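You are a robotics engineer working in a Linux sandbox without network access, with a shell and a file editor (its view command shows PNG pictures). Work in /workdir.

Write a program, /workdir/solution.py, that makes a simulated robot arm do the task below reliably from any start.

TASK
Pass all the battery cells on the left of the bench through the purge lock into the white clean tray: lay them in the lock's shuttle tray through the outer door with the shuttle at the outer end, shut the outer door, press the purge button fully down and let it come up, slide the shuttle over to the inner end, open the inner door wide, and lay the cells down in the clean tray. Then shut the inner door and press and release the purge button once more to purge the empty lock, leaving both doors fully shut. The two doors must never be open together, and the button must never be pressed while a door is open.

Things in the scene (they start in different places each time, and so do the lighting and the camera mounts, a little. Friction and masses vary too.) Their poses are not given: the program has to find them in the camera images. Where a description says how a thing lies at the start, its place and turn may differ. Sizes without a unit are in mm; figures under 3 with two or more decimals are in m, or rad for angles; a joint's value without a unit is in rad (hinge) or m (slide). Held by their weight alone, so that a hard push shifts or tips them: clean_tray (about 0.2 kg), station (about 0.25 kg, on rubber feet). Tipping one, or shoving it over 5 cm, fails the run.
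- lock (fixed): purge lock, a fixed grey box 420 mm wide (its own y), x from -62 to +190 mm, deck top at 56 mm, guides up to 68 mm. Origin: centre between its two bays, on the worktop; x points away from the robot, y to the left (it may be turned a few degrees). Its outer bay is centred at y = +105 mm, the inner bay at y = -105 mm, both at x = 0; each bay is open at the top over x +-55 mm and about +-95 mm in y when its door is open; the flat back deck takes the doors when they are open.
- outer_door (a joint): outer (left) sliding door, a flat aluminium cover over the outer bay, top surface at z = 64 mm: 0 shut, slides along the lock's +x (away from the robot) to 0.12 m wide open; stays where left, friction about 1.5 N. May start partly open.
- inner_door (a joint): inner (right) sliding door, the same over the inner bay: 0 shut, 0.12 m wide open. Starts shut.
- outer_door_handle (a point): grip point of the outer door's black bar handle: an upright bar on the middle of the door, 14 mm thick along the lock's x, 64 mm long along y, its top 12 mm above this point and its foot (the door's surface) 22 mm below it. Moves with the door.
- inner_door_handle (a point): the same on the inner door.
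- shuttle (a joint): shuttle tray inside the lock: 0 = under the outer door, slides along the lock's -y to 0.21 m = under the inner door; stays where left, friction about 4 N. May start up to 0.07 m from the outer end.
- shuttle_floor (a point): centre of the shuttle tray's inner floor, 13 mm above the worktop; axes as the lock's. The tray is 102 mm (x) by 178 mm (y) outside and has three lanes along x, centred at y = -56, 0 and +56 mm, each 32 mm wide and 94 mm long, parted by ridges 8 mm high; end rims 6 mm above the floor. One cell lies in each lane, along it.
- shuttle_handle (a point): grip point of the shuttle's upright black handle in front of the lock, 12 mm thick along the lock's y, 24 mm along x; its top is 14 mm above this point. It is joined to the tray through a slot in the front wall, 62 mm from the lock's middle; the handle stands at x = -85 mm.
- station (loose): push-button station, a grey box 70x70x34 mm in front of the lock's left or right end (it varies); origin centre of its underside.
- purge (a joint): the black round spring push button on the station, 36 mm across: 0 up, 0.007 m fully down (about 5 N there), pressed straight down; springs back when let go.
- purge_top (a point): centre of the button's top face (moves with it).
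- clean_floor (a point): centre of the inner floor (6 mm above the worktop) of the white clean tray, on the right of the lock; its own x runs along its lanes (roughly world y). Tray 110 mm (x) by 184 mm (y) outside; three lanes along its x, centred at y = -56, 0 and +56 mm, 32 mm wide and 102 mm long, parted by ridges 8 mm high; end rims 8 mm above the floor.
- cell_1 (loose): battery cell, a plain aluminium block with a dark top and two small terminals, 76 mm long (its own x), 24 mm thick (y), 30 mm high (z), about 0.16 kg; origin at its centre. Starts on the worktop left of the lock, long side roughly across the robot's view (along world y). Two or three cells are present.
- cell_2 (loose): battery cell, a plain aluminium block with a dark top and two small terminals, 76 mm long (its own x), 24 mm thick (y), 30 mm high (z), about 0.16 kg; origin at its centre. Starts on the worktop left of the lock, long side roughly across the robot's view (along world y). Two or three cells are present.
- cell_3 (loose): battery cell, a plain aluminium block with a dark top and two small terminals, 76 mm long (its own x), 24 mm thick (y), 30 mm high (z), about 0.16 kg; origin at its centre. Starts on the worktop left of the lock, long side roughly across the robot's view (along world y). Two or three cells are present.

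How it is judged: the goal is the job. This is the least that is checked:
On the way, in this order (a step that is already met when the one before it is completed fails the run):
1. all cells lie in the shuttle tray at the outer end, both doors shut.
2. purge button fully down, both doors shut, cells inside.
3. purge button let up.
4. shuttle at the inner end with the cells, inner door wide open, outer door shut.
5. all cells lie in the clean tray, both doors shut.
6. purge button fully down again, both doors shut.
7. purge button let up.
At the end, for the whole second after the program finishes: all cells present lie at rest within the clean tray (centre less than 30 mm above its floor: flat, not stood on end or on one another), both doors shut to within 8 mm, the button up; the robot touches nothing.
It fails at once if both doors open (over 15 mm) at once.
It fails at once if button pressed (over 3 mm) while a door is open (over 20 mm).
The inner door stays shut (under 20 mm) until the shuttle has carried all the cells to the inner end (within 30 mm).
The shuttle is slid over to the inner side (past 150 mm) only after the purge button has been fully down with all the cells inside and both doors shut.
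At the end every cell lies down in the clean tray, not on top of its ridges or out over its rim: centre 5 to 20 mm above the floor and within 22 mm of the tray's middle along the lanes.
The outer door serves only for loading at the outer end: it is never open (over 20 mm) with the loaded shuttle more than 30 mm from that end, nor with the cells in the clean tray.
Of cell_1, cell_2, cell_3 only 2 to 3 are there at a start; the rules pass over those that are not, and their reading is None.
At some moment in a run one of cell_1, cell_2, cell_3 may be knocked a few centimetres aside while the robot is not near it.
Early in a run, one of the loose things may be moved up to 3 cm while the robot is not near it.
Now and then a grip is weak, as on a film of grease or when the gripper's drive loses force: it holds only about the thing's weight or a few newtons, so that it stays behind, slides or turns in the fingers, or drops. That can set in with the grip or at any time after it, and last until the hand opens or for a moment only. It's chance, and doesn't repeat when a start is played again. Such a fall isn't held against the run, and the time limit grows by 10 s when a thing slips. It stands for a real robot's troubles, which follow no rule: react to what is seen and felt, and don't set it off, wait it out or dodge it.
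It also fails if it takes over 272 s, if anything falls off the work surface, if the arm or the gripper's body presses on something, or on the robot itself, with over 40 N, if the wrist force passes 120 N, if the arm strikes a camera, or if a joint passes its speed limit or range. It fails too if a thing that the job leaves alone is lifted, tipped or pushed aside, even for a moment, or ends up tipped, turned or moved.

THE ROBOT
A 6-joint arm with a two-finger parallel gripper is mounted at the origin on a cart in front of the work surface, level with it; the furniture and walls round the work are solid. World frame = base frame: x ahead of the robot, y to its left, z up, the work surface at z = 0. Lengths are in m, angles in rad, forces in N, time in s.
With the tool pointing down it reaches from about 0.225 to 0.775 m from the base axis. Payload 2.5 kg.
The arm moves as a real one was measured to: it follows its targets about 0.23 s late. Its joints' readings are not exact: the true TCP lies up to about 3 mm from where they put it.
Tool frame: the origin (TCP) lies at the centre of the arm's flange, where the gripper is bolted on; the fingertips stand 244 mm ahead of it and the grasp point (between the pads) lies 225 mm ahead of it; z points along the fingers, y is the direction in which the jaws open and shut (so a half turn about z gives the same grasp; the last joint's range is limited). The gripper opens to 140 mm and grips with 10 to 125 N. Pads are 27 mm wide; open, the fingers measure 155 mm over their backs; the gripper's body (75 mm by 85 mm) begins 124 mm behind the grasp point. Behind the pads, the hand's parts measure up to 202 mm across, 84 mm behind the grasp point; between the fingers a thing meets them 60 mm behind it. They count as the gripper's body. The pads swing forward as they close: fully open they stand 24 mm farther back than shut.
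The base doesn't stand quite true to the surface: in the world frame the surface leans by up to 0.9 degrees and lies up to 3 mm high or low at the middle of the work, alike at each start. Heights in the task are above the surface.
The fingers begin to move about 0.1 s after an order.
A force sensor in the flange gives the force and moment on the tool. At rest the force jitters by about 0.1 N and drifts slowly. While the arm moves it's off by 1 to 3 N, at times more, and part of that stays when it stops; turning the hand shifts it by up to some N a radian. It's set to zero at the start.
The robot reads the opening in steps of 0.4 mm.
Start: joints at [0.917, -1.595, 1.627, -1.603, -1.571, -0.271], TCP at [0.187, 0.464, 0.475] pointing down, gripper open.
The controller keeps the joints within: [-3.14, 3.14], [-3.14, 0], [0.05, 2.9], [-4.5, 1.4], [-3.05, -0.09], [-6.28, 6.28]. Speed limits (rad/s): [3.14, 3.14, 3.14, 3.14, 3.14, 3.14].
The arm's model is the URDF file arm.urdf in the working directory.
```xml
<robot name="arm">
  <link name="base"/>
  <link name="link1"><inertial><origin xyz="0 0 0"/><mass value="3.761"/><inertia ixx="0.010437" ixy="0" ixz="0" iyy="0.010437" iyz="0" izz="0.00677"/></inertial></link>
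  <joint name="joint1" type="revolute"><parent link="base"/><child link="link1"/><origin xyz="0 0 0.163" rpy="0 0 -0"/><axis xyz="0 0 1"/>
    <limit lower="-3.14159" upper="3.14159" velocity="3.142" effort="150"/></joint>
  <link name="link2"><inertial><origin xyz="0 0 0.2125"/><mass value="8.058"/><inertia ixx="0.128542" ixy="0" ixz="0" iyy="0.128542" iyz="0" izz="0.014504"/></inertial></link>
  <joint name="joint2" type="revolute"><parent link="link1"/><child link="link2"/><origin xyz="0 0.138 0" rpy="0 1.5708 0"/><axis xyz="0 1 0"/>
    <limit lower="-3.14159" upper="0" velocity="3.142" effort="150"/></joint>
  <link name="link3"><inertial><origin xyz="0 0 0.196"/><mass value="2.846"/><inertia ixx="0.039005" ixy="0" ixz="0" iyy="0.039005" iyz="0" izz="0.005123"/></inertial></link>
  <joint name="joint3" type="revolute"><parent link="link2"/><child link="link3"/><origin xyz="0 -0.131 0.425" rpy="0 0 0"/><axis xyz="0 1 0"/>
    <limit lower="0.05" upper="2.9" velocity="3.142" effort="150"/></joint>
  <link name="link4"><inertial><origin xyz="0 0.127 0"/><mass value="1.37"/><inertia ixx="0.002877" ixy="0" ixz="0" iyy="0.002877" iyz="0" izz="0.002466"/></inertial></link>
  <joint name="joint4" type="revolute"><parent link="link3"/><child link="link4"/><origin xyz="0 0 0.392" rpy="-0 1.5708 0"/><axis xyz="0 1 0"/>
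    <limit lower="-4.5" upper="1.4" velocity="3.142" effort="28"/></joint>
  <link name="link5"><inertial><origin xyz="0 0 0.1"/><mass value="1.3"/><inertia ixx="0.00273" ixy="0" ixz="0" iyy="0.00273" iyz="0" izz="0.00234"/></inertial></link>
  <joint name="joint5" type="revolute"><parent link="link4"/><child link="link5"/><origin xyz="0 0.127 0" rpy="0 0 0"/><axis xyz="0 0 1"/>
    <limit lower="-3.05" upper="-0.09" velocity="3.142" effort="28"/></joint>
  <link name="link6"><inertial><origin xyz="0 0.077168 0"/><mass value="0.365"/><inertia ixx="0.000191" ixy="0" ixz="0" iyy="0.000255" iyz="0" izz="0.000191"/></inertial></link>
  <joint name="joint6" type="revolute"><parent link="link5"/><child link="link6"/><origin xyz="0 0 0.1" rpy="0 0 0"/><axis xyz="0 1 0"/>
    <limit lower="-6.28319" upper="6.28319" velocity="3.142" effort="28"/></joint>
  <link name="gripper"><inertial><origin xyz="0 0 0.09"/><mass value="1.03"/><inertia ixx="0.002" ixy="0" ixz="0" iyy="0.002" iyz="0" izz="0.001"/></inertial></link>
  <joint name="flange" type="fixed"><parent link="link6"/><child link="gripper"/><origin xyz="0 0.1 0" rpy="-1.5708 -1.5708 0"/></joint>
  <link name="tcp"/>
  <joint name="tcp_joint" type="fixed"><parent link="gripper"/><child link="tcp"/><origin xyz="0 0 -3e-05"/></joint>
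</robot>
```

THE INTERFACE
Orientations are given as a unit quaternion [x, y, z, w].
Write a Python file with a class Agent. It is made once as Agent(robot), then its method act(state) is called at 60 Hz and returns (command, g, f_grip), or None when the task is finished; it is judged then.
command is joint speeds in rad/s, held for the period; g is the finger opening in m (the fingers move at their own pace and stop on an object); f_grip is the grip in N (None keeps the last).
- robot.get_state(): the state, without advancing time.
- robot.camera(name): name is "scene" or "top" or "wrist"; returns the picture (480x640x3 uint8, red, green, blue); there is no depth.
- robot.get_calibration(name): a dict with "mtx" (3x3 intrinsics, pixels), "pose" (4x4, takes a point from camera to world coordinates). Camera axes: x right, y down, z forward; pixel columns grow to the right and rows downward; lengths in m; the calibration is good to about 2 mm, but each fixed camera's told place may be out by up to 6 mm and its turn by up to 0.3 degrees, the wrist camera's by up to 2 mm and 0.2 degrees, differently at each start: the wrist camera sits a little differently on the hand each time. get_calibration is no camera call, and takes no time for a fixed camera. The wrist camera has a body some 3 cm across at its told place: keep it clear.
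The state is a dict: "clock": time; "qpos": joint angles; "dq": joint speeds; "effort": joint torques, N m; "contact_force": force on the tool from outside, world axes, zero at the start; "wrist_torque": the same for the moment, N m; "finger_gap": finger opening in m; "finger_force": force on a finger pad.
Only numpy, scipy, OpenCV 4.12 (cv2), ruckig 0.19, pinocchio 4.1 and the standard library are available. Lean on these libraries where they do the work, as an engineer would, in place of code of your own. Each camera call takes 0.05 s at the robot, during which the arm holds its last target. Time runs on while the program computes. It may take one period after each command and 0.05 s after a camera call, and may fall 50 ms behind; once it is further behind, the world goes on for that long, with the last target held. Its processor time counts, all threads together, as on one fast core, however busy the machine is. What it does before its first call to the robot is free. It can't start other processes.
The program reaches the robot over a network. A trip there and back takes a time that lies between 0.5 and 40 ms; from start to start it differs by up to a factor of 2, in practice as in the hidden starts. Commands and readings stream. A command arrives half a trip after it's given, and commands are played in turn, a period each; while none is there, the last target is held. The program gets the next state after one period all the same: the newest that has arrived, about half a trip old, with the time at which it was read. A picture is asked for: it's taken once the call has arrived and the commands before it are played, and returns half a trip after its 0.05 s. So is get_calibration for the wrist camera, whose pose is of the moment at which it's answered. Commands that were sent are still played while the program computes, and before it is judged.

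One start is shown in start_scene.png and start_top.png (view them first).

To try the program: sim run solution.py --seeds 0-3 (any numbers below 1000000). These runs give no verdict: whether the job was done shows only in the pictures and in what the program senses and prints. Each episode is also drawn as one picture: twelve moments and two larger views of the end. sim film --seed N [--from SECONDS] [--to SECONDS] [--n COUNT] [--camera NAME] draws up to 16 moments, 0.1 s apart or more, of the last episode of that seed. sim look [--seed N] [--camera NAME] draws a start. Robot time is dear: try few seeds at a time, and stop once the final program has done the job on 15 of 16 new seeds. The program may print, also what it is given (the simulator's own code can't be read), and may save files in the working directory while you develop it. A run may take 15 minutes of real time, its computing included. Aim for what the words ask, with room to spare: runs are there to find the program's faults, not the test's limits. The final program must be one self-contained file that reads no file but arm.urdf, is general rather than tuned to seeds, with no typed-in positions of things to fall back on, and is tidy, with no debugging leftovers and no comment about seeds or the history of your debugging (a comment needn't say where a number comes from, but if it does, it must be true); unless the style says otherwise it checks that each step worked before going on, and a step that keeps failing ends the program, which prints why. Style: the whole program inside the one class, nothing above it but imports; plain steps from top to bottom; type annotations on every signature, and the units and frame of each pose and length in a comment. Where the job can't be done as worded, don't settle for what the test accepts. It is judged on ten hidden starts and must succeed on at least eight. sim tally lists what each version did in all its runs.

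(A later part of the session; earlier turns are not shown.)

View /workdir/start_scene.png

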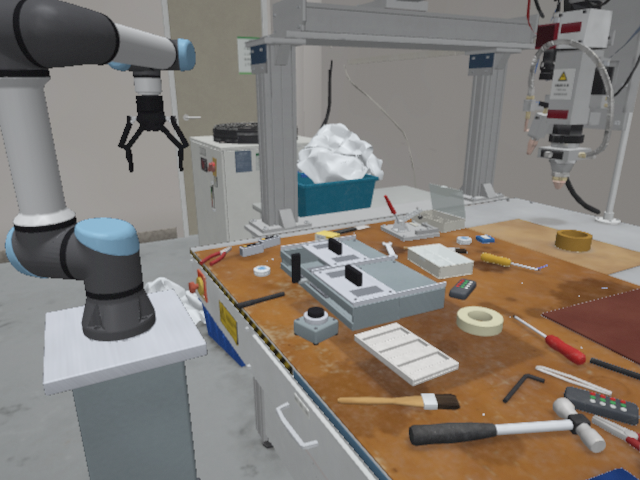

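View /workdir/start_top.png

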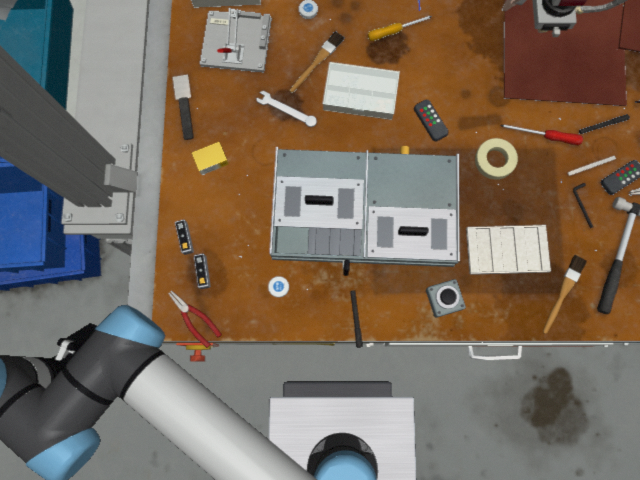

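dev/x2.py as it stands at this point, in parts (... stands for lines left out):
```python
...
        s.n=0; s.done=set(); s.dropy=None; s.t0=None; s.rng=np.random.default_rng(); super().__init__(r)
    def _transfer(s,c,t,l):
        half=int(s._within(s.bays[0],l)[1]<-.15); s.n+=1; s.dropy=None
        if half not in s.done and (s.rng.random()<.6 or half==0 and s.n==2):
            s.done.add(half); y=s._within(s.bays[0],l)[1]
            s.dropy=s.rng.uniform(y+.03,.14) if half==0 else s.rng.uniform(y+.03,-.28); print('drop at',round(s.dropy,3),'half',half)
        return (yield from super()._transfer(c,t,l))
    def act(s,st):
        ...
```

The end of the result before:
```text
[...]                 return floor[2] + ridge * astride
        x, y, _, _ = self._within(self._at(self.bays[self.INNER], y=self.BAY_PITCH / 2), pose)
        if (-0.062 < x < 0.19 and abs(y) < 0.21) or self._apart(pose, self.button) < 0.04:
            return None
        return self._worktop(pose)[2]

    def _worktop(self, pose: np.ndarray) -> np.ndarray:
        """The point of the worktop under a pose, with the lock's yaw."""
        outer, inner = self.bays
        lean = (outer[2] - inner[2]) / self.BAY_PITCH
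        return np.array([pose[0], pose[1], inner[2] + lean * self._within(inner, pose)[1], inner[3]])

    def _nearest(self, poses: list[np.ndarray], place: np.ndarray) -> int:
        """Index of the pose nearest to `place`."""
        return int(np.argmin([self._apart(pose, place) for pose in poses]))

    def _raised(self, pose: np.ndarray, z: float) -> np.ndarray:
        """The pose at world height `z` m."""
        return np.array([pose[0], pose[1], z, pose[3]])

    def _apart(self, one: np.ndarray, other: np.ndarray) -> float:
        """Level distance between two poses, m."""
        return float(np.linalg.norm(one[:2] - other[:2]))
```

```bash
cd /workdir; cat > solution.py <<'E'
from collections.abc import Callable, Generator, Sequence
from typing import Any

import cv2
import numpy as np
import pinocchio as pin
import ruckig
from scipy.optimize import least_squares


class Agent:
    """Passes the battery cells through the purge lock into the clean tray.

    Every pose is [x, y, z, yaw] in m and rad, in the world frame unless its comment names another;
    numbers given to `_at` are m and rad in the frame of its first argument. A cell's pose is that
    of the middle of its top. The hand always points down: its pose is that of the shut fingertips,
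    and its jaws move along that pose's y. Each step is a generator that yields once per control
    period; a step that keeps failing raises RuntimeError, which ends the program.
    """

    Steps = Generator[None, None, Any]
    View = tuple[np.ndarray, np.ndarray]  # picture, 3x4 projection from world m to pixels
    Sketch = Sequence[tuple[float, float, float, float, int, int]]

    PERIOD = 1 / 60        # s
    LEAD = 0.10            # s by which targets are sent ahead, against the arm's lag
    TRIES = 3
    OUTER, INNER = 0, 1
    SIDES = ("outer", "inner")

    # The hand, m.
    FINGERS = 0.244        # from the flange to the shut fingertips, along the tool's z
    WIDE = 0.14            # finger opening that leaves the wrist camera's view free
    PAD_GIVE = 0.0023      # by which the finger gap reads less than a gripped cell's size
    CLEAR = 0.125          # world z at which the fingertips, even with a cell, pass over the handles

    # Heights above the worktop, m.
    TRAY_FLOOR = 0.006
    SHUTTLE_FLOOR = 0.013
    TRAY_TOP = 0.014
    DECK_TOP = 0.056
    BUTTON_TOP = 0.058
    DOOR_TOP = 0.064
    GUIDE_TOP = 0.068
    HANDLE_GRIP = 0.075    # of the fingertips on any handle
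    CARRY = 0.095          # of the fingertips as they take a cell over the guides
    HANDLE_TOP = 0.096     # of the shuttle's handle

    # Other sizes, m.
    BAY_PITCH = 0.21       # between the bays along the lock's y, also the shuttle's travel
    DOOR_TRAVEL = 0.12     # along the lock's x
    HANDLE_X = -0.085      # of the shuttle's handle in the lock's frame
    RIDGE = 0.008          # above either tray's floor
    LANES = (-0.056, 0.0, 0.056)  # y in either tray's frame
    CELL_LENGTH, CELL_WIDTH, CELL_HEIGHT = 0.076, 0.024, 0.030
    CELL_GRIP = 0.012      # from a cell's underside up to the fingertips, clear of the ridges

    # Sketches of things seen from above, as patches painted in order, in the thing's own frame:
    # (x mm, y mm, size along x mm, size along y mm or 0 for a disc, grey level, edge), where edge
    # is +1 or -1 if the patch is lighter or darker than its surround, and 0 if it isn't fitted.
    DOOR = ((0, 0, 118, 196, 215, 0), (0, 0, 16, 66, 40, 0),
            (0, 60, 70, 36, 180, 0), (0, -60, 70, 36, 180, 0),
            (45, 87, 6, 0, 100, -1), (45, -87, 6, 0, 100, -1),
            (-45, 87, 6, 0, 100, -1), (-45, -87, 6, 0, 100, -1))
    HANDLE = ((0, 0, 32, 36, 150, 0), (0, 0, 24, 12, 50, -1))
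    BUTTON = ((0, 0, 58, 58, 160, 0), (0, 0, 48, 0, 220, 0), (0, 0, 35, 0, 60, -1))
    TRAY = ((0, 0, 130, 204, 50, 0), (0, 0, 110, 184, 220, 1))
    CELL = ((0, 0, 76, 24, 215, 0), (0, 0, 69.6, 19.6, 70, -1),
            (24.4, 0, 12.4, 10.3, 200, 1), (-24.4, 0, 12.4, 10.3, 200, 1), (0, 0, 6, 0, 200, 1))

    # What the cameras have shown.
    bays: list[np.ndarray]   # world poses of the bays' centres on the worktop, outer and inner
    doors: list[float]       # m by which the doors are open along the lock's x, outer and inner
    shuttle: np.ndarray      # world pose of the shuttle's floor
    tray: np.ndarray         # world pose of the clean tray's top
    button: np.ndarray       # world pose of the button's top
    cells: list[np.ndarray]  # world poses at which the cells were last known to be

    def __init__(self, robot: Any) -> None:
        self.robot = robot
        self.model = pin.buildModelFromUrdf("arm.urdf")
        self.data = self.model.createData()
        self.tcp = self.model.getFrameId("tcp")
        self.state = robot.get_state()
        self.joints = np.array(self.state["qpos"])  # rad, the targets sent so far
        self.hand = self._measured_hand()           # world pose the hand is told to have
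        self.speed = np.zeros(4)                    # its rate of change, m/s and rad/s
        self.opening, self.grip = self.WIDE, 20.0   # m, N
        self.load = 0.0                             # m, finger gap on the held cell, else 0
        self.felt: list[np.ndarray] = []            # world poses of cells that were laid by feel
        camera = np.append(robot.get_calibration("wrist")["pose"][:3, 3], 0.0)  # world pose
        self.camera_ahead = self._within(self.hand, camera)[0]  # m along the hand's x
        self.camera_shift = np.zeros(3)             # m in the tool frame, corrects the camera's place
        self.steps = self._job()

    def act(self, state: dict[str, Any]) -> tuple[np.ndarray, float, float] | None:
        """Joint speeds (rad/s), finger opening (m) and grip (N) for one period; None at the end."""
        self.state = state
        try:
            next(self.steps)
        except StopIteration:
            return None
        except RuntimeError as reason:
            print(f"Stopped at {state['clock']:.1f} s: {reason}")
            return None
        goal = self._joints_for(self.hand + self.LEAD * self.speed)     # rad
        command = np.clip((goal - self.joints) / self.PERIOD, -2.5, 2.5)  # rad/s
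        self.joints = self.joints + command * self.PERIOD
        return command, self.opening, self.grip

    # ------------------------------------------------------------------ the job

    def _job(self) -> Steps:
        self._survey()
        yield from self._measure_lock()

        yield from self._slide_shuttle(self.OUTER)
        yield from self._slide_door(self.OUTER, self.DOOR_TRAVEL)
        yield from self._fill("shuttle", self._see_shuttle)
        yield from self._slide_door(self.OUTER, 0.0)
        yield from self._purge()

        yield from self._slide_shuttle(self.INNER)
        yield from self._slide_door(self.INNER, self.DOOR_TRAVEL)
        yield from self._fill("clean tray", self._see_tray)
        yield from self._slide_door(self.INNER, 0.0)

        # Before and after the last purge, put back any cell that was knocked out of its lane.
        yield from self._fill("clean tray", self._see_tray)
        yield from self._purge()
        yield from self._fill("clean tray", self._see_tray)
        print(f"Done at {self.state['clock']:.1f} s: {len(self.cells)} cells lie in the clean tray")

    def _survey(self) -> None:
        """Find the lock in the top camera's picture, and the other things round it."""
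        view = self._view("top")
        ray = np.linalg.solve(view[1][:, [0, 1, 3]], [320, 240, 1])
        middle = np.array([*ray[:2] / ray[2], self.DOOR_TOP, 0.0])  # world pose, mid-picture
        doors = self._find(view, self.DOOR, middle, 0.4, 0.27, pixel=0.002)[:2]
        if len(doors) < 2:
            raise RuntimeError("the top camera doesn't show the lock's two doors")
        self._set_lock(*(doors if doors[0][1] > doors[1][1] else doors[::-1]))

        lock = self._at(self.bays[self.INNER], y=self.BAY_PITCH / 2)  # world poses, as are the next
        right = self._at(lock, y=-0.35, z=self.TRAY_TOP)
        front = self._at(lock, x=-0.15, z=self.BUTTON_TOP)
        left = self._at(lock, x=-0.05, y=0.35, z=self.CELL_HEIGHT)
        trays = self._find(view, self.TRAY, right, 0.2, np.pi / 2, pixel=0.002)
        buttons = self._find(view, self.BUTTON, front, 0.35, 0.0, least=0.85)
        self.cells = self._find(view, self.CELL, left, 0.22, np.pi / 2, pixel=0.0015)
        if not (trays and buttons and 2 <= len(self.cells) <= 3):
            raise RuntimeError(f"the top camera shows {len(trays)} clean trays, "
                               f"{len(buttons)} buttons and {len(self.cells)} cells")
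        self.tray, self.button = trays[0], buttons[0]

    def _measure_lock(self) -> Steps:
        """Measure the lock from close by, and with it the wrist camera's place on the hand.

        An error in the camera's place turns with the hand, so it shows as a shift of the inner
        door between two pictures taken a quarter turn apart.
        """
        first = yield from self._see_door(self.INNER, np.pi / 2, 0.0)  # world pose
        first_axes = self._tool_axes(self.hand[3])[:2, :2]
        inner = yield from self._see_door(self.INNER, 0.0, 0.0)        # world pose
        axes = self._tool_axes(self.hand[3])[:2, :2]
        self.camera_shift[:2] = np.linalg.solve(first_axes - axes, inner[:2] - first[:2])
        inner[:2] += axes @ self.camera_shift[:2]
        outer = yield from self._see_door(self.OUTER, 0.0, self.doors[self.OUTER])  # world pose
        self._set_lock(outer, inner)

    def _set_lock(self, outer: np.ndarray, inner: np.ndarray) -> None:
        """Place the bays by the world poses of the doors' tops, the inner door being shut."""
        inner_bay = np.array([*inner[:2], inner[2] - self.DOOR_TOP, (outer[3] + inner[3]) / 2])
        self.bays = [self._at(inner_bay, y=self.BAY_PITCH, z=outer[2] - inner[2]), inner_bay]
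        self.doors = [self._within(self.bays[self.OUTER], outer)[0], 0.0]
        # The shuttle is first looked for near the outer end of its travel.
        self.shuttle = self._at(self.bays[self.OUTER], y=-0.03, z=self.SHUTTLE_FLOOR)

    # ------------------------------------------------------------------ doors, shuttle and button

    def _slide_door(self, side: int, goal: float) -> Steps:
        """Slide a door to its stop at `goal` m open, along the lock's x."""
        bay = self.bays[side]  # world pose
        for _ in range(self.TRIES):
            stopped = yield from self._drag(
                self._at(bay, self.doors[side], 0.0, self.HANDLE_GRIP, np.pi / 2),
                self._at(bay, goal, 0.0, self.HANDLE_GRIP, np.pi / 2), goal > 0)
            door = yield from self._see_door(side, np.pi / 2, goal)  # world pose
            self.doors[side] = self._within(bay, door)[0]
            if stopped and abs(self.doors[side] - goal) < 0.005:
                break
        else:
            raise RuntimeError(f"the {self.SIDES[side]} door won't reach its stop at "
                               f"{goal * 1000:.0f} mm: it is {self.doors[side] * 1000:.0f} mm open")
        # A door at its stop shows best where its bay, and the shuttle in it, lie along the lock's x.
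        self.bays[side], self.doors[side] = self._at(bay, x=self.doors[side] - goal), goal
        self.shuttle = self._at(self.shuttle, x=-self._within(self.bays[side], self.shuttle)[0])

    def _slide_shuttle(self, side: int) -> Steps:
        """Slide the shuttle to its stop under one of the doors."""
        goal = self._at(self.bays[side], self.HANDLE_X, 0.0, self.HANDLE_GRIP)         # world pose
        handle = yield from self._see_handle(self._at(self.shuttle, x=self.HANDLE_X))  # world pose
        for _ in range(self.TRIES):
            stopped = yield from self._drag(handle, goal, side == self.INNER)
            handle = yield from self._see_handle(goal)
            if stopped and self._apart(handle, goal) < 0.006:
                break
        else:
            raise RuntimeError(f"the shuttle won't reach the {self.SIDES[side]} end: "
                               f"it is {self._apart(handle, goal) * 1000:.0f} mm off")
        self.shuttle = self._at(handle, -self.HANDLE_X, 0.0, self.SHUTTLE_FLOOR - self.HANDLE_GRIP)
        if side == self.INNER:
            self.cells = [cell + self.bays[self.INNER] - self.bays[self.OUTER] for cell in self.cells]

    def _drag(self, handle: np.ndarray, goal: np.ndarray, rightwards: bool) -> Steps:
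        """Grip a handle and take it from one world pose of the hand to another, on to its stop.

        It moves along the hand's -y if `rightwards`, else +y. Returns whether the stop was felt.
        """
        onwards = -1.0 if rightwards else 1.0
        if not (yield from self._reach(handle, opening=0.044, slow=0.027)):
            return False
        yield from self._jaws(0.0, 20.0)
        yield from self._feel(self._at(goal, y=-0.005 * onwards), speed=0.12, force=20.0)
        stopped = yield from self._feel(self._at(goal, y=0.008 * onwards), speed=0.01, force=8.0)
        yield from self._jaws(0.044, 20.0)
        return stopped

    def _purge(self) -> Steps:
        """Press the button through its spring's travel down to its stop, and let it come up."""
        for _ in range(self.TRIES):
            top = self._at(self._worktop(self.button), z=self.BUTTON_TOP)  # world pose
            buttons = self._find((yield from self._look(top)), self.BUTTON, top, 0.07, 0.0)
            if not buttons:
                continue
            self.button = buttons[0]
            top = self._at(self._worktop(self.button), z=self.BUTTON_TOP)
            if not (yield from self._reach(self._at(top, z=0.006), opening=0.0, slow=0.0)):
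                continue
            yield from self._feel(self._at(top, z=-0.006), speed=0.01, force=2.0)
            touched = self.hand[2]  # m, world z
            stopped = yield from self._feel(self._at(top, z=-0.016), speed=0.007, force=9.0)
            travel = touched - self.hand[2]  # m
            yield from self._rest(0.4)
            yield from self._move(self._at(top, z=0.01), speed=0.05)
            if stopped and travel > 0.002:
                return
        raise RuntimeError("the purge button can't be found or won't go fully down")

    # ------------------------------------------------------------------ cells

    def _fill(self, name: str, see: Callable[[], Steps]) -> Steps:
        """Move cells into the lanes of the tray that `see` shows until they all lie there."""
        for _ in range(len(self.cells) + 2 * self.TRIES):
            floor, seen = yield from see()  # world poses; a lane's is that of a cell lying in it
            lanes = [self._at(floor, y=y, z=self.CELL_HEIGHT) for y in self.LANES]
            laid = [lane for lane in lanes
                    if any(self._lies_in(lane, cell) for cell in seen + self.felt)]
            if len(laid) >= len(self.cells):
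                self.cells = laid
                return

            waiting = list(self.cells)
            for lane in laid:
                waiting.pop(self._nearest(waiting, lane))
            place = waiting.pop(self._nearest(waiting, floor))
            cell, tumbled = yield from self._locate(place, laid + waiting)
            others = laid + [other for other in seen if self._apart(other, cell) > 0.015]
            lane = self._free_lane(lanes, others, cell)
            self.cells = laid + waiting + [(yield from self._transfer(cell, tumbled, lane))]
        raise RuntimeError(f"the cells keep failing to get into the lanes of the {name}")

    def _lies_in(self, lane: np.ndarray, cell: np.ndarray) -> bool:
        """Whether a cell lies on a lane's floor, by their world poses."""
        x, y, z, yaw = np.abs(self._within(lane, cell))  # m and rad in the lane's frame
        return x < 0.0145 and y + np.sin(yaw) * self.CELL_LENGTH / 2 < 0.0058 and z < 0.0055

    def _free_lane(self, lanes: list[np.ndarray], others: list[np.ndarray],
                   cell: np.ndarray) -> np.ndarray:
        """Of the lanes with room the one farthest from a cell, so that no later cell crosses it.

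        All are world poses.
        """
        room = [min([0.047] + [self._apart(lane, other) for other in others]) for lane in lanes]  # m
        return lanes[np.lexsort(([self._apart(lane, cell) for lane in lanes], room))[-1]]

    def _locate(self, place: np.ndarray, known: list[np.ndarray]) -> Steps:
        """Look round `place` for a cell other than the known ones; all are world poses.

        Returns its pose, and whether it has tumbled so that its terminals don't face up.
        """
        ground = self._ground(place) or self._worktop(place)[2] + self.TRAY_FLOOR  # m, world z
        lying = (self.CELL_WIDTH + self.CELL_HEIGHT) / 2  # m, a tumbled cell's height within 3 mm
        for x, y in ((0, 0), (0, -0.07), (-0.1, 0), (0.1, 0), (0, 0.07)):  # m along the lock's axes
            centre = self._raised(self._at(self._worktop(place), x, y), ground)
            view = yield from self._look(centre)
            upright = self._find_cells(view, centre)
            new = [cell for cell in upright if self._alone(cell, known, 0.015)]
            if new:
                return new[self._nearest(new, place)], False
            for cell in self._search_tumbled(view, self._at(centre, z=lying), 0.13):
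                under = self._ground(cell)  # m, world z
                if under is not None and self._alone(cell, known + upright, 0.02):
                    cell = self._raised(cell, under + lying)
                    closer = self._search_tumbled((yield from self._look(cell)), cell, 0.012)
                    cell = self._folded(closer[0] if closer else cell)
                    return self._raised(cell, under + self.CELL_HEIGHT), True
        raise RuntimeError(f"no cell can be found near x = {place[0]:.3f} m, y = {place[1]:.3f} m")

    def _transfer(self, cell: np.ndarray, tumbled: bool, lane: np.ndarray) -> Steps:
        """Take a cell to a lane; returns the place it was last known to be at. All are world poses."""
        if not (yield from self._grasp(cell, tumbled)):
            return cell
        grasp = self.hand                         # world pose
        x, _, z, yaw = self._within(grasp, cell)  # m and rad in the hand's frame
        squared = self._at(grasp, x, 0.0, z, round(yaw / (np.pi / 2)) * np.pi / 2)  # by the pads
        hold = self._within(squared, grasp)       # the hand's pose in the cell's frame

        # A tumbled cell that isn't gripped flat by its sides goes to the deck first, to lie flat.
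        sizes = np.array([self.CELL_WIDTH, self.CELL_HEIGHT])  # m
        skewed = tumbled and np.abs(sizes - self.PAD_GIVE - self.load).min() > 0.001
        goal = self._at(self._deck(), z=self.CELL_HEIGHT) if skewed else lane  # world pose
        route = self._route(grasp, self._at(goal, *hold))

        # Lift it; if the grip is giving way, put it back for a new one.
        if (yield from self._carry(route[0])):
            return (yield from self._let_go())
        shown = yield from self._see_hold(hold)   # the hand's pose in the cell's frame
        slid = shown is not None and shown[2] > hold[2] + 0.006
        if slid or self.state["finger_force"] < self.grip / 2:
            yield from self._lower(grasp, slow=0.04)
            return (yield from self._let_go())

        spare = 0.02 if shown is None and not tumbled else 0.0  # m it may hang lower, having turned
        for waypoint in route[1:]:
            if (yield from self._carry(self._at(waypoint, z=spare))):
                return (yield from self._let_go())

        shown = yield from self._see_hold(hold)
        if shown is not None:
            yield from self._lower(self._at(goal, *shown), slow=0.034)
        elif skewed or not tumbled:
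            yield from self._lower(self._at(goal, *hold), slow=0.045)
        elif (yield from self._seat(lane, hold)):
            self.felt.append(lane)
        return (yield from self._let_go())

    def _grasp(self, cell: np.ndarray, tumbled: bool) -> Steps:
        """Grip a cell at a world pose, in another way each time the fingers meet something."""
        width = self.CELL_HEIGHT if tumbled else self.CELL_WIDTH      # m
        middle = self._at(cell, z=self.CELL_GRIP - self.CELL_HEIGHT)  # world pose of the hand
        ways = ((middle, width + 0.016),
                (self._by_the_ends(middle), self.CELL_LENGTH + 0.012),
                (middle, width + 0.03),
                (self._at(middle, x=0.022), width + 0.014),
                (self._at(middle, x=-0.022), width + 0.014))
        for grasp, opening in ways:  # world pose of the hand, m between the fingers
            slow = max(self._worktop(cell)[2] + self.GUIDE_TOP + 0.003 - grasp[2], 0.025)  # m
            if not (yield from self._reach(grasp, opening, slow)):
                if self.hand[2] > grasp[2] + 0.005:
                    continue
                yield from self._move(self._at(self.hand, z=0.003))  # deep enough: just ease off
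            gap = yield from self._jaws(0.0, 40.0)  # m
            if self.CELL_WIDTH - 0.006 < gap < opening - 0.005:
                self.load = gap
                return True
            yield from self._jaws(opening, 20.0)
            break
        return False

    def _by_the_ends(self, middle: np.ndarray) -> np.ndarray:
        """The grasp on a cell's ends, inside a bay's walls, for one across its middle: world poses."""
        for bay in self.bays:
            x, y, z, yaw = self._within(bay, middle)  # m and rad in the bay's frame
            if abs(x) < 0.02 and abs(y) < 0.1 and abs(yaw) < 0.25:
                middle = self._at(bay, x / 4, np.clip(y, -0.078, 0.078), z)
        # A little lower, since the pads stand farther back at this opening.
        return self._at(middle, z=-0.004, yaw=-np.copysign(np.pi / 2, middle[3]))

    def _route(self, start: np.ndarray, end: np.ndarray) -> list[np.ndarray]:
        """World poses of the hand between two grasps: into the lock from its side, and low."""
        route = [start, end]
        x, y, _, _ = self._within(self.bays[self.OUTER], start)  # m in the outer bay's frame
        if abs(x) > 0.04 and y > 0:
            route.insert(1, np.append(self._at(self.bays[self.OUTER], y=0.15)[:3], end[3]))

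        handles = [self._at(self.shuttle, x=self.HANDLE_X)]  # world poses
        for bay, door in zip(self.bays, self.doors):
            handles += [self._at(bay, door, -0.025), self._at(bay, door, 0.025)]
        free = all(self._alone(pose, handles, 0.065)
                   for leg in zip(route, route[1:]) for pose in np.linspace(*leg, 20))
        height = self._worktop(self.shuttle)[2] + self.CARRY if free else self.CLEAR  # m, world z
        return [self._raised(pose, max(height, start[2] + 0.03, end[2] + 0.03)) for pose in route]

    def _carry(self, goal: np.ndarray) -> Steps:
        """Move the hand with a cell to a world pose; True if the cell was lost on the way."""
        return (yield from self._move(goal, speed=0.18, acceleration=0.8, until=self._lost))

    def _lower(self, goal: np.ndarray, slow: float) -> Steps:
        """Lower the hand over a world pose, the last `slow` m slowly, until its cell touches."""
        yield from self._carry(self._raised(goal, self.hand[2]))
        if self.hand[2] > goal[2] + slow + 0.001:
            yield from self._feel(self._at(goal, z=slow), speed=0.08, force=8.0)
        yield from self._feel(self._at(goal, z=-0.012), speed=0.02, force=4.0)

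    def _seat(self, lane: np.ndarray, hold: np.ndarray) -> Steps:
        """Feel a tumbled cell into a lane, where it sinks lower than on a ridge; True if it did.

        On its side it has only 1 mm to spare either way. `lane` is a world pose, `hold` the
        hand's pose in the cell's frame.
        """
        trays = [self.shuttle, self.tray]
        inwards = np.copysign(1.0, self._within(lane, trays[self._nearest(trays, lane)])[1])
        yield from self._lower(self._at(self._at(lane, y=0.008 * inwards), *hold), slow=0.035)
        ridge = self.hand[2]  # m, world z
        for y in (0.0, 0.0014, -0.0014, 0.0028, -0.0028, 0.0):  # m in the lane's frame
            yield from self._carry(self._raised(self.hand, ridge + 0.004))
            probe = self._raised(self._at(self._at(lane, y=y), *hold), ridge)  # world pose
            yield from self._lower(probe, slow=0.035)
            if self._lost() or self.hand[2] < ridge - 0.7 * self.RIDGE:
                return not self._lost()
        return False

    def _lost(self) -> bool:
        """Whether the fingers have closed in since they gripped a cell."""
        return self.state["finger_gap"] < self.load - 0.009

    def _let_go(self) -> Steps:
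        """Open the fingers a little; returns the hand's world pose."""
        opening, self.load = self.load + 0.014, 0.0  # m
        yield from self._jaws(opening, 20.0)
        return self.hand

    # ------------------------------------------------------------------ looking

    def _see_door(self, side: int, turn: float, expected: float) -> Steps:
        """World pose of the top of a door thought to be `expected` m open along the lock's x.

        The hand is turned `turn` rad in the lock's frame.
        """
        door = self._at(self.bays[side], expected, 0.0, self.DOOR_TOP)
        for _ in range(self.TRIES):
            view = yield from self._look(self._at(door, yaw=turn))
            found = self._find(view, self.DOOR, door, 0.14, 0.0, pixel=0.002, gauge=True)
            if found:
                return found[0]
            door = (self._search(view, self.DOOR, door, 0.14, 0.0, 0.002) + [door])[0]
        raise RuntimeError(f"the {self.SIDES[side]} door can't be seen")

    def _see_handle(self, expected: np.ndarray) -> Steps:
        """World pose for gripping the shuttle's handle, first looked for at world pose `expected`."""
        outer, inner = (self._at(bay, x=self.HANDLE_X) for bay in self.bays)
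        for place in (expected, outer, (outer + inner) / 2, inner):
            handle = self._find_handle((yield from self._look(place)), place)
            if handle is not None:
                return handle
        raise RuntimeError("the shuttle's handle can't be seen")

    def _see_shuttle(self) -> Steps:
        """World poses of the shuttle's floor, made sure to be at the outer end, and of its cells."""
        for _ in range(self.TRIES):
            view = yield from self._look(self.shuttle)
            expected = self._at(self.shuttle, x=self.HANDLE_X)
            handle = self._find_handle(view, expected)
            if handle is not None and self._apart(handle, expected) < 0.004:
                return self.shuttle, self._find_cells(view, self.shuttle)
            yield from self._slide_shuttle(self.OUTER)
        raise RuntimeError("the shuttle won't stay at the outer end")

    def _see_tray(self) -> Steps:
        """World poses of the clean tray's floor and of its cells."""
        for _ in range(self.TRIES):
            top = self._raised(self.tray, self._worktop(self.tray)[2] + self.TRAY_TOP)
            view = yield from self._look(top)
            found = self._find(view, self.TRAY, top, 0.07, 0.36, pixel=0.002)
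            if found:
                self.tray = found[0]
                floor = self._at(self.tray, z=-self.RIDGE)
                return floor, self._find_cells(view, floor)
        raise RuntimeError("the clean tray can't be seen")

    def _see_hold(self, hold: np.ndarray) -> Steps:
        """The hand's pose in the held cell's frame, expected near `hold`; None if no top shows."""
        yield from self._settle()
        expected = self._at(self._at(self.hand, z=-0.006, yaw=-hold[3]), *-hold[:3])  # world pose
        found = self._find(self._view("wrist"), self.CELL, expected, 0.015, 0.0, gauge=True)
        return self._within(found[0], self.hand) if found else None

    def _look(self, place: np.ndarray) -> Steps:
        """The wrist camera's view from straight over a world pose, the hand turned to its yaw."""
        yield from self._rise()
        self.opening = self.WIDE
        yield from self._move(self._raised(self._at(place, x=-self.camera_ahead), self.CLEAR + 0.015))
        yield from self._settle()
        return self._view("wrist")

    def _view(self, name: str) -> View:
        """Take a picture; for the wrist camera the arm must be at rest."""
        picture = self.robot.camera(name)
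        calibration = self.robot.get_calibration(name)
        camera = np.array(calibration["pose"])  # 4x4 from the camera's frame to the world's, m
        if name == "wrist":
            camera[:3, 3] += self._tool_axes(self.hand[3]) @ self.camera_shift
        return picture, calibration["mtx"] @ np.linalg.inv(camera)[:3]

    # ------------------------------------------------------------------ finding things in a view

    def _find_handle(self, view: View, place: np.ndarray) -> np.ndarray | None:
        """World pose for gripping the shuttle's handle, if it shows near the world pose `place`."""
        top = self._at(self._worktop(place), z=self.HANDLE_TOP)
        for pose in self._find(view, self.HANDLE, top, 0.07, 0.0, least=0.4):
            x, y, _, _ = self._within(self.bays[self.OUTER], pose)  # m in the outer bay's frame
            if abs(x - self.HANDLE_X) < 0.02:
                foot = self._worktop(self._at(self.bays[self.OUTER], self.HANDLE_X, y))
                return self._at(foot, z=self.HANDLE_GRIP)
        return None

    def _find_cells(self, view: View, floor: np.ndarray) -> list[np.ndarray]:
        """World poses of the upright cells that stand round the world pose `floor`."""
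        centre = self._at(floor, z=self.CELL_HEIGHT)
        return self._find(view, self.CELL, centre, 0.13, np.pi / 2, gauge=True)

    def _find(self, view: View, sketch: Sketch, centre: np.ndarray, reach: float, turn: float,
              pixel: float = 0.001, gauge: bool = False, least: float = 0.7) -> list[np.ndarray]:
        """Exact world poses of the things that show a share `least` or more of a sketch's edges.

        The other arguments are those of `_search` and `_fit`.
        """
        poses = []
        for rough in self._search(view, sketch, centre, reach, turn, pixel)[:12]:
            pose, share = self._fit(view, sketch, rough, gauge)
            strayed = self._apart(pose, rough) > 0.02 or abs(pose[2] - rough[2]) > 0.07  # m
            if share >= least and not strayed and self._alone(pose, poses, 0.02):
                poses.append(pose)
        return poses

    def _search(self, view: View, sketch: Sketch, centre: np.ndarray, reach: float,
                turn: float, pixel: float) -> list[np.ndarray]:
        """Rough world poses, best first, at which a sketch correlates with the view.

        They lie at the height of the world pose `centre`, within `reach` m and `turn` rad of it.
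        The view is resampled from straight above at `pixel` m per pixel.
        """
        corner = self._outline(sketch[0]).min(axis=0)  # m in the thing's frame
        size = np.round(np.array(sketch[0][2:4]) / 1000 / pixel).astype(int)  # pixels
        fine = np.full(size[::-1] * 4, sketch[0][4], np.float32)
        for patch in sketch[1:]:
            corners = (self._outline(patch) - corner) / pixel * 4 - 0.5
            cv2.fillConvexPoly(fine, np.round(corners).astype(np.int32), patch[4])
        template = cv2.resize(fine, tuple(size), interpolation=cv2.INTER_AREA)
        template = cv2.GaussianBlur(template, (0, 0), 1.8)

        shades, span, hits = self._shades(view, sketch), round(reach / pixel), []
        for yaw in np.linspace(-turn, turn, 2 * round(turn / 0.09) + 1):
            frame = self._at(centre, yaw=yaw)
            flat = self._flatten((shades, view[1]), frame, size + 2 * span, pixel)
            flat = cv2.GaussianBlur(flat, (0, 0), 1.5)
            scores = cv2.matchTemplate(flat, template, cv2.TM_CCOEFF_NORMED)
            hits += self._peaks(scores, 0.55, frame, pixel)
        return self._best(hits)

    def _search_tumbled(self, view: View, centre: np.ndarray, reach: float) -> list[np.ndarray]:
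        """World poses, best first, of plain grey faces of a cell's size, edged on all four sides.

        They lie at the height of the world pose `centre`, within `reach` m of it. The view is
        resampled at 1 mm per pixel, so the whole numbers here are mm in the face's frame.
        """
        span, hits = round(reach * 1000), []
        picture = cv2.GaussianBlur(view[0].astype(np.float32), (0, 0), 0.7)

        def shifted(field: np.ndarray, x: int, y: int) -> np.ndarray:
            return field[45 + y:46 + y + 2 * span, 45 + x:46 + x + 2 * span]

        def contrast(slope: np.ndarray, side: tuple[int, int]) -> np.ndarray:
            return cv2.transform(np.abs(cv2.blur(slope, side)), np.full((1, 3), 1 / 3))

        for yaw in np.linspace(-np.pi / 2, np.pi / 2, 48, endpoint=False):
            frame = self._at(centre, yaw=yaw)
            flat = self._flatten((picture, view[1]), frame, np.full(2, 2 * span + 91), 0.001)
            along, across = (cv2.Sobel(flat, -1, *order, scale=1 / 8) for order in ((1, 0), (0, 1)))

            # The weaker of two ends 72 to 79 mm apart, and of two flanks 22 to 33 mm apart.
            ends, flanks = contrast(along, (1, 17)), contrast(across, (31, 1))
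            flanks = np.minimum(np.roll(flanks, 17, axis=1), np.roll(flanks, -17, axis=1))
            ends = np.max([np.minimum(shifted(ends, -half, 0), shifted(ends, half + odd, 0))
                           for half in range(36, 40) for odd in (0, 1)], axis=0)
            flanks = np.max([np.minimum(shifted(flanks, 0, -half), shifted(flanks, 0, half + odd))
                             for half in range(11, 17) for odd in (0, 1)], axis=0)
            edged = np.sqrt(np.minimum(ends, flanks) * np.sqrt(ends * flanks))

            # Between them the face must be unmarked and grey.
            marks = cv2.blur(contrast(along, (1, 5)) + contrast(across, (5, 1)), (63, 13))
            red, _, blue = cv2.split(shifted(cv2.blur(flat, (63, 13)), 0, 0))
            grey = (blue > 110) & (blue > 0.85 * red)
            hits += self._peaks((edged - shifted(marks, 0, 0)) * grey, 2.5, frame, 0.001)
        return self._best(hits)

    def _fit(self, view: View, sketch: Sketch, pose: np.ndarray,
             gauge: bool) -> tuple[np.ndarray, float]:
        """Refine a world pose by laying a sketch's edges on the view's.

        With `gauge` its height is taken from the thing's size in the view, else it is kept.
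        Returns the pose and the share of the sketch's edges that were found there.
        """
        points, tangents = [], []  # m and unit vectors in the thing's frame, lighter side on the left
        for patch in (patch for patch in sketch if patch[5]):
            corners = self._outline(patch)
            for start, side in zip(corners, np.roll(corners, -1, axis=0) - corners):
                length = np.linalg.norm(side)
                for share in np.linspace(0, 1, max(3, round(length / 0.003) + 1))[1:-1]:
                    points.append(start + share * side)
                    tangents.append(side / length * patch[5])
        points, tangents = np.array(points), np.array(tangents)
        free = np.array([0.001, 0.001, 0.005 * gauge, 0.02])  # world m and rad per unit of change

        def misses(change: np.ndarray) -> np.ndarray:
            """Pixels by which the edges are missed; change[4] is how far blur spreads the light."""
            shown = self._pixels(view, pose + free * change[:4], points)
            across = np.sum((shown - edges) * normals, axis=1)[found]
            return np.append(across + change[4], 2 * change[4])

        shades = self._shades(view, sketch)
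        for reach in (5, 3, 2):  # pixels searched on either side of an edge
            pixels = self._pixels(view, pose, points)
            along = self._pixels(view, pose, points + tangents * 0.001) - pixels
            normals = along[:, ::-1] * [1, -1] / np.linalg.norm(along, axis=1, keepdims=True)
            offsets = np.arange(-reach, reach + 0.1, 0.25)
            line = (pixels[:, None] + offsets[:, None] * normals[:, None]).astype(np.float32)
            step = normals[:, None].astype(np.float32) * 0.75
            slope = (cv2.remap(shades, line + step, None, cv2.INTER_CUBIC)
                     - cv2.remap(shades, line - step, None, cv2.INTER_CUBIC))
            steepest = slope.max(axis=1)
            weights = np.clip(slope - 0.7 * steepest[:, None], 1e-6, None)
            edges = pixels + (weights @ offsets / weights.sum(axis=1))[:, None] * normals
            found = steepest > 8
            if found.sum() < 8:
                return pose, 0.0
            best = least_squares(misses, np.zeros(5), loss="cauchy", f_scale=reach / 6, max_nfev=20)
            pose = pose + free * best.x[:4]
        return pose, np.sum(np.abs(best.fun[:-1]) < 0.8) / len(points)

    def _shades(self, view: View, sketch: Sketch) -> np.ndarray:
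        """Grey levels in which the sketched thing stands out from the brown worktop."""
        picture = view[0].astype(np.float32)
        return picture.min(axis=2) if sketch is self.TRAY else picture.max(axis=2)

    def _outline(self, patch: Sequence[float]) -> np.ndarray:
        """A patch's corners, anticlockwise, in m in its thing's frame."""
        x, y, length, width = np.array(patch[:4]) / 1000
        if width == 0:
            turns = np.linspace(0, 2 * np.pi, 24 if length > 0.01 else 8, endpoint=False)
            return np.c_[np.cos(turns), np.sin(turns)] * length / 2 + [x, y]
        return np.array([[1, 1], [-1, 1], [-1, -1], [1, -1]]) * [length / 2, width / 2] + [x, y]

    def _pixels(self, view: View, pose: np.ndarray, points: np.ndarray) -> np.ndarray:
        """Where points (x, y in m in the frame of the world pose `pose`) appear in the view."""
        world = points @ self._turn(pose[3]).T + pose[:2]
        seen = np.c_[world, np.tile([pose[2], 1.0], (len(world), 1))] @ view[1].T
        return seen[:, :2] / seen[:, 2:]

    def _flatten(self, view: View, frame: np.ndarray, size: np.ndarray, pixel: float) -> np.ndarray:
        """The level plane round the world pose `frame`: `size` pixels of `pixel` m along its x, y."""
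        plane = np.eye(4)[:, [0, 1, 3]]
        plane[:2, :2] = self._turn(frame[3]) * pixel
        plane[:3, 2] = self._at(frame, *((1 - size) / 2 * pixel))[:3]
        return cv2.warpPerspective(view[0], view[1] @ plane, tuple(size),
                                   flags=cv2.INTER_LINEAR | cv2.WARP_INVERSE_MAP)

    def _peaks(self, scores: np.ndarray, least: float, frame: np.ndarray,
               pixel: float) -> list[tuple[float, np.ndarray]]:
        """(score, world pose) of the peaks of a map, `pixel` m per pixel, round world pose `frame`."""
        span = len(scores) // 2
        peaks = np.argwhere((scores >= least) & (scores == cv2.dilate(scores, np.ones((9, 9)))))
        return [(scores[row, col], self._at(frame, (col - span) * pixel, (row - span) * pixel))
                for row, col in peaks if np.hypot(row - span, col - span) <= span]

    def _best(self, hits: list[tuple[float, np.ndarray]]) -> list[np.ndarray]:
        """The world poses of (score, pose) pairs, best first, one for each thing."""
        poses = []
        for index in np.argsort([-score for score, _ in hits]):
            if self._alone(hits[index][1], poses, 0.02):
                poses.append(hits[index][1])
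        return poses

    # ------------------------------------------------------------------ motion

    def _reach(self, goal: np.ndarray, opening: float, slow: float) -> Steps:
        """Come down on a world pose, the fingers `opening` m apart, the last `slow` m slowly.

        Returns False if something is in the way.
        """
        yield from self._rise()
        self.opening = opening
        yield from self._move(self._raised(goal, max(self.CLEAR, goal[2] + slow + 0.005)))
        blocked = yield from self._feel(self._at(goal, z=slow), speed=0.15, force=10.0)
        if slow and not blocked:
            blocked = yield from self._feel(goal, speed=0.028, force=5.0)
        yield from self._settle()
        return not blocked

    def _rise(self) -> Steps:
        """Take the empty hand straight up to the clear height."""
        if self.hand[2] < self.CLEAR - 0.001:
            yield from self._move(self._raised(self.hand, self.CLEAR))

    def _feel(self, goal: np.ndarray, speed: float, force: float) -> Steps:
        """Move towards a world pose at `speed` m/s; True if stopped on the way.

        It stops when `force` N more than now resist, or when a held cell is lost.
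        """
        way = (goal - self.hand)[:3] / max(np.linalg.norm((goal - self.hand)[:3]), 1e-6)
        before = yield from self._rest(0.25)  # N in the world frame

        def resisted() -> bool:
            return (before - self.state["contact_force"]) @ way > force or self._lost()

        return (yield from self._move(goal, speed, until=resisted))

    def _move(self, goal: np.ndarray, speed: float = 0.45, acceleration: float = 1.5,
              until: Callable[[], bool] | None = None) -> Steps:
        """Move the hand straight to a world pose (m/s, m/s^2); True if `until` cut the move short."""
        start, way = self.hand, goal - self.hand
        length = max(np.linalg.norm(way[:3]), abs(way[3]) * 0.25, 1e-6)  # m; 1 rad counts as 0.25 m
        limits, profile = ruckig.InputParameter(1), ruckig.Trajectory(1)
        limits.target_position, limits.max_velocity = [length], [speed]
        limits.max_acceleration, limits.max_jerk = [acceleration], [6 * acceleration]
        ruckig.Ruckig(1).calculate(limits, profile)
        for time in np.arange(self.PERIOD, profile.duration, self.PERIOD):
            if until and until():
                self.hand, self.speed = self._measured_hand(), np.zeros(4)
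                return True
            (done,), (rate,), _ = profile.at_time(time)
            self.hand, self.speed = start + way * done / length, way * rate / length
            yield
        self.hand, self.speed = goal, np.zeros(4)
        return False

    def _rest(self, seconds: float) -> Steps:
        """Hold still; returns the mean force on the tool at the end, N in the world frame."""
        forces = []
        for _ in range(round(seconds / self.PERIOD)):
            yield
            forces.append(self.state["contact_force"])
        return np.mean(forces[-4:], axis=0)

    def _settle(self) -> Steps:
        """Wait until the arm has come to rest."""
        angles = []  # rad
        while len(angles) < 15 or (np.ptp(angles[-5:], axis=0).max() > 3e-4 and len(angles) < 90):
            yield
            angles.append(self.state["qpos"])

    def _jaws(self, opening: float, grip: float) -> Steps:
        """Order an opening (m) and a grip (N); returns the fingers' gap (m) once they stop."""
        self.opening, self.grip = opening, grip
        gaps = []
        while len(gaps) < 20 or (np.ptp(gaps[-6:]) > 0.0005 and len(gaps) < 120):
            yield
            gaps.append(self.state["finger_gap"])
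        return gaps[-1]

    def _joints_for(self, hand: np.ndarray) -> np.ndarray:
        """Joint angles (rad) near the present targets that give the hand a world pose."""
        goal = pin.SE3(self._tool_axes(hand[3]), hand[:3] + [0, 0, self.FINGERS])
        joints = self.joints
        for _ in range(3):
            jacobian = pin.computeFrameJacobian(self.model, self.data, joints, self.tcp)
            pin.framesForwardKinematics(self.model, self.data, joints)
            error = pin.log6(self.data.oMf[self.tcp].actInv(goal)).vector
            joints = joints + np.linalg.solve(jacobian, error)
        return joints

    def _measured_hand(self) -> np.ndarray:
        """The hand's world pose by the joints' readings."""
        pin.framesForwardKinematics(self.model, self.data, np.array(self.state["qpos"]))
        flange = self.data.oMf[self.tcp]
        axes = flange.rotation
        return np.append(flange.translation + self.FINGERS * axes[:, 2],
                         np.arctan2(axes[1, 0], axes[0, 0]))

    # ------------------------------------------------------------------ geometry

    def _worktop(self, pose: np.ndarray) -> np.ndarray:
        """World pose of the leaning worktop under a world pose, with the lock's yaw."""
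        outer, inner = self.bays
        rise = (outer[2] - inner[2]) / self.BAY_PITCH * self._within(inner, pose)[1]  # m
        return np.array([pose[0], pose[1], inner[2] + rise, inner[3]])

    def _deck(self) -> np.ndarray:
        """World pose of the middle of the free deck behind the shut door."""
        return self._at(self.bays[np.argmin(self.doors)], x=0.125, z=self.DECK_TOP)

    def _ground(self, pose: np.ndarray) -> float | None:
        """World z (m) of what a cell at a world pose rests on; None on a door, wall or the station."""
        for floor, ridge in ((self.shuttle, self.RIDGE), (self._deck(), 0.0),
                             (self._at(self.tray, z=-self.RIDGE), self.RIDGE)):
            x, y, _, yaw = self._within(floor, pose)  # m and rad in the floor's frame
            if abs(x) < 0.055 and abs(y) < 0.095:
                off_lane = np.abs(y - np.array(self.LANES)).min()  # m
                astride = off_lane + abs(np.sin(yaw)) * self.CELL_LENGTH / 2 > 0.012
                return floor[2] + ridge * astride
        lock = self._at(self.bays[self.INNER], y=self.BAY_PITCH / 2)
        x, y, _, _ = self._within(lock, pose)  # m in the lock's frame
        if (-0.062 < x < 0.19 and abs(y) < 0.21) or self._apart(pose, self.button) < 0.04:
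            return None
        return self._worktop(pose)[2]

    def _at(self, frame: np.ndarray, x: float = 0.0, y: float = 0.0, z: float = 0.0,
            yaw: float = 0.0) -> np.ndarray:
        """The world pose of a pose given (m, rad) in the frame of the world pose `frame`."""
        return frame + [*self._turn(frame[3]) @ [x, y], z, yaw]

    def _within(self, frame: np.ndarray, pose: np.ndarray) -> np.ndarray:
        """A world pose (m, rad) in the frame of the world pose `frame`."""
        way = pose - frame
        return np.append(way[:2] @ self._turn(frame[3]), way[2:])

    def _raised(self, pose: np.ndarray, z: float) -> np.ndarray:
        """A world pose moved to world height `z` m."""
        return np.array([pose[0], pose[1], z, pose[3]])

    def _folded(self, pose: np.ndarray) -> np.ndarray:
        """A world pose with its yaw brought within a quarter turn of zero by half turns."""
        return np.append(pose[:3], (pose[3] + np.pi / 2) % np.pi - np.pi / 2)

    def _apart(self, one: np.ndarray, other: np.ndarray) -> float:
        """Level distance between two world poses, m."""
        return float(np.linalg.norm(one[:2] - other[:2]))

    def _alone(self, pose: np.ndarray, others: list[np.ndarray], distance: float) -> bool:
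        """Whether a world pose is more than `distance` m from all the others."""
        return all(self._apart(pose, other) > distance for other in others)

    def _nearest(self, poses: list[np.ndarray], place: np.ndarray) -> int:
        """Index of the world pose nearest to the world pose `place`."""
        return int(np.argmin([self._apart(pose, place) for pose in poses]))

    def _tool_axes(self, yaw: float) -> np.ndarray:
        """Rotation from the tool frame to the world frame, the tool pointing down at `yaw` rad."""
        return pin.rpy.rpyToMatrix(np.pi, 0.0, yaw)

    def _turn(self, yaw: float) -> np.ndarray:
        """Level rotation by `yaw` rad."""
        return np.array([[np.cos(yaw), -np.sin(yaw)], [np.sin(yaw), np.cos(yaw)]])
E
python - <<'E'
import sys; sys.path.insert(0,'dev')
from off import *
n=0
for f in sorted(glob.glob('dev/d/top_*'),key=os.path.getmtime):
    v=V(load(os.path.basename(f)[:-4])[0]['top']); B=Agent.__new__(Agent); B._view=lambda n:v; B._survey(); print(len(B.cells),end='')
E
sed -i "s/s.dropy=s.rng.uniform(y+.03,.14) if half==0/s.dropy=(-.006 if s.tag==63254 else s.rng.uniform(y+.03,.14)) if half==0/; s/(s.rng.random()<.6 or half==0 and s.n==2)/(s.tag==63254 and half==0 or s.tag!=63254 and (s.rng.random()<.6 or half==0 and s.n==2))/" dev/x2.py
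rm dev/d/r*; time sh dev/go.sh 6,8,130,109 dev/x2.py
```

```text
322223323222332333333323233232232232333222322222seed 6: stopped at 8.05 s: the program stopped with an error, or used up its computing time (8.05 s, 0.76 s of it while the program computed)
  peaks (forces smoothed over 0.04 s; joint_speed as a share of its limit): {'wrist_N': 1.88, 'joint_speed': 0.58}
  printed:
    Traceback (most recent call last):
      File "/workdir/dev/t.py", line 910, in act
        o=super().act(st)
      File "/workdir/dev/t.py", line 856, in act
        try: o=super().act(st)
               ~~~~~~~~~~~^^^^
      File "/workdir/dev/t.py", line 100, in act
        next(self.steps)
        ~~~~^^^^^^^^^^^^
      File "/workdir/dev/t.py", line 117, in _job
        yield from self._slide_shuttle(self.OUTER)
      File "/workdir/dev/t.py", line 204, in _slide_shuttle
        stopped = yield from self._drag(handle, goal, side == self.INNER)
                  ^^^^^^^^^^^^^^^^^^^^^^^^^^^^^^^^^^^^^^^^^^^^^^^^^^^^^^^
      File "/workdir/dev/t.py", line 895, in _drag
        r=yield from super()._drag(*a)
          ^^^^^^^^^^^^^^^^^^^^^^^^^^^^
      File "/workdir/dev/t.py", line 221, in _drag
        if not (yield from self._reach(handle, opening=0.044, slow=0.027)):
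                           ~~~~~~~~~~~^^^^^^^^^^^^^^^^^^^^^^^^^^^^^^^^^^^
    TypeError: Agent._reach() got an unexpected keyword argument 'opening'
seed 8: stopped at 7.92 s: the program stopped with an error, or used up its computing time (7.92 s, 0.78 s of it while the program computed)
  peaks (forces smoothed over 0.04 s; joint_speed as a share of its limit): {'wrist_N': 1.88, 'joint_speed': 0.59}
  printed:
    Traceback (most recent call last):
      File "/workdir/dev/t.py", line 910, in act
        o=super().act(st)
      File "/workdir/dev/t.py", line 856, in act
        try: o=super().act(st)
               ~~~~~~~~~~~^^^^
      File "/workdir/dev/t.py", line 100, in act
        next(self.steps)
        ~~~~^^^^^^^^^^^^
      File "/workdir/dev/t.py", line 117, in _job
        yield from self._slide_shuttle(self.OUTER)
      File "/workdir/dev/t.py", line 204, in _slide_shuttle
        stopped = yield from self._drag(handle, goal, side == self.INNER)
                  ^^^^^^^^^^^^^^^^^^^^^^^^^^^^^^^^^^^^^^^^^^^^^^^^^^^^^^^
      File "/workdir/dev/t.py", line 895, in _drag
        r=yield from super()._drag(*a)
          ^^^^^^^^^^^^^^^^^^^^^^^^^^^^
      File "/workdir/dev/t.py", line 221, in _drag
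        if not (yield from self._reach(handle, opening=0.044, slow=0.027)):
                           ~~~~~~~~~~~^^^^^^^^^^^^^^^^^^^^^^^^^^^^^^^^^^^
    TypeError: Agent._reach() got an unexpected keyword argument 'opening'
seed 130: stopped at 8.04 s: the program stopped with an error, or used up its computing time (8.04 s, 0.94 s of it while the program computed)
  peaks (forces smoothed over 0.04 s; joint_speed as a share of its limit): {'wrist_N': 1.88, 'joint_speed': 0.59}
  printed:
    Traceback (most recent call last):
      File "/workdir/dev/t.py", line 910, in act
        o=super().act(st)
      File "/workdir/dev/t.py", line 856, in act
        try: o=super().act(st)
               ~~~~~~~~~~~^^^^
      File "/workdir/dev/t.py", line 100, in act
        next(self.steps)
        ~~~~^^^^^^^^^^^^
      File "/workdir/dev/t.py", line 117, in _job
        yield from self._slide_shuttle(self.OUTER)
      File "/workdir/dev/t.py", line 204, in _slide_shuttle
        stopped = yield from self._drag(handle, goal, side == self.INNER)
                  ^^^^^^^^^^^^^^^^^^^^^^^^^^^^^^^^^^^^^^^^^^^^^^^^^^^^^^^
      File "/workdir/dev/t.py", line 895, in _drag
        r=yield from super()._drag(*a)
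          ^^^^^^^^^^^^^^^^^^^^^^^^^^^^
      File "/workdir/dev/t.py", line 221, in _drag
        if not (yield from self._reach(handle, opening=0.044, slow=0.027)):
                           ~~~~~~~~~~~^^^^^^^^^^^^^^^^^^^^^^^^^^^^^^^^^^^
    TypeError: Agent._reach() got an unexpected keyword argument 'opening'
seed 109: stopped at 7.98 s: the program stopped with an error, or used up its computing time (7.98 s, 0.96 s of it while the program computed)
  peaks (forces smoothed over 0.04 s; joint_speed as a share of its limit): {'wrist_N': 1.88, 'joint_speed': 0.58}
  printed:
    Traceback (most recent call last):
      File "/workdir/dev/t.py", line 910, in act
        o=super().act(st)
      File "/workdir/dev/t.py", line 856, in act
        try: o=super().act(st)
               ~~~~~~~~~~~^^^^
      File "/workdir/dev/t.py", line 100, in act
        next(self.steps)
        ~~~~^^^^^^^^^^^^
      File "/workdir/dev/t.py", line 117, in _job
        yield from self._slide_shuttle(self.OUTER)
      File "/workdir/dev/t.py", line 204, in _slide_shuttle
        stopped = yield from self._drag(handle, goal, side == self.INNER)
                  ^^^^^^^^^^^^^^^^^^^^^^^^^^^^^^^^^^^^^^^^^^^^^^^^^^^^^^^
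      File "/workdir/dev/t.py", line 895, in _drag
        r=yield from super()._drag(*a)
          ^^^^^^^^^^^^^^^^^^^^^^^^^^^^
      File "/workdir/dev/t.py", line 221, in _drag
        if not (yield from self._reach(handle, opening=0.044, slow=0.027)):
                           ~~~~~~~~~~~^^^^^^^^^^^^^^^^^^^^^^^^^^^^^^^^^^^
    TypeError: Agent._reach() got an unexpected keyword argument 'opening'
seed 6 drawn, picture: /workdir/pics/film_69_6.png
seed 8 drawn, picture: /workdir/pics/film_69_8.png
seed 109 drawn, picture: /workdir/pics/film_69_109.png
seed 130 drawn, picture: /workdir/pics/film_69_130.png
4 run

real	0m27.924s
user	0m0.058s
sys	0m0.001s
```

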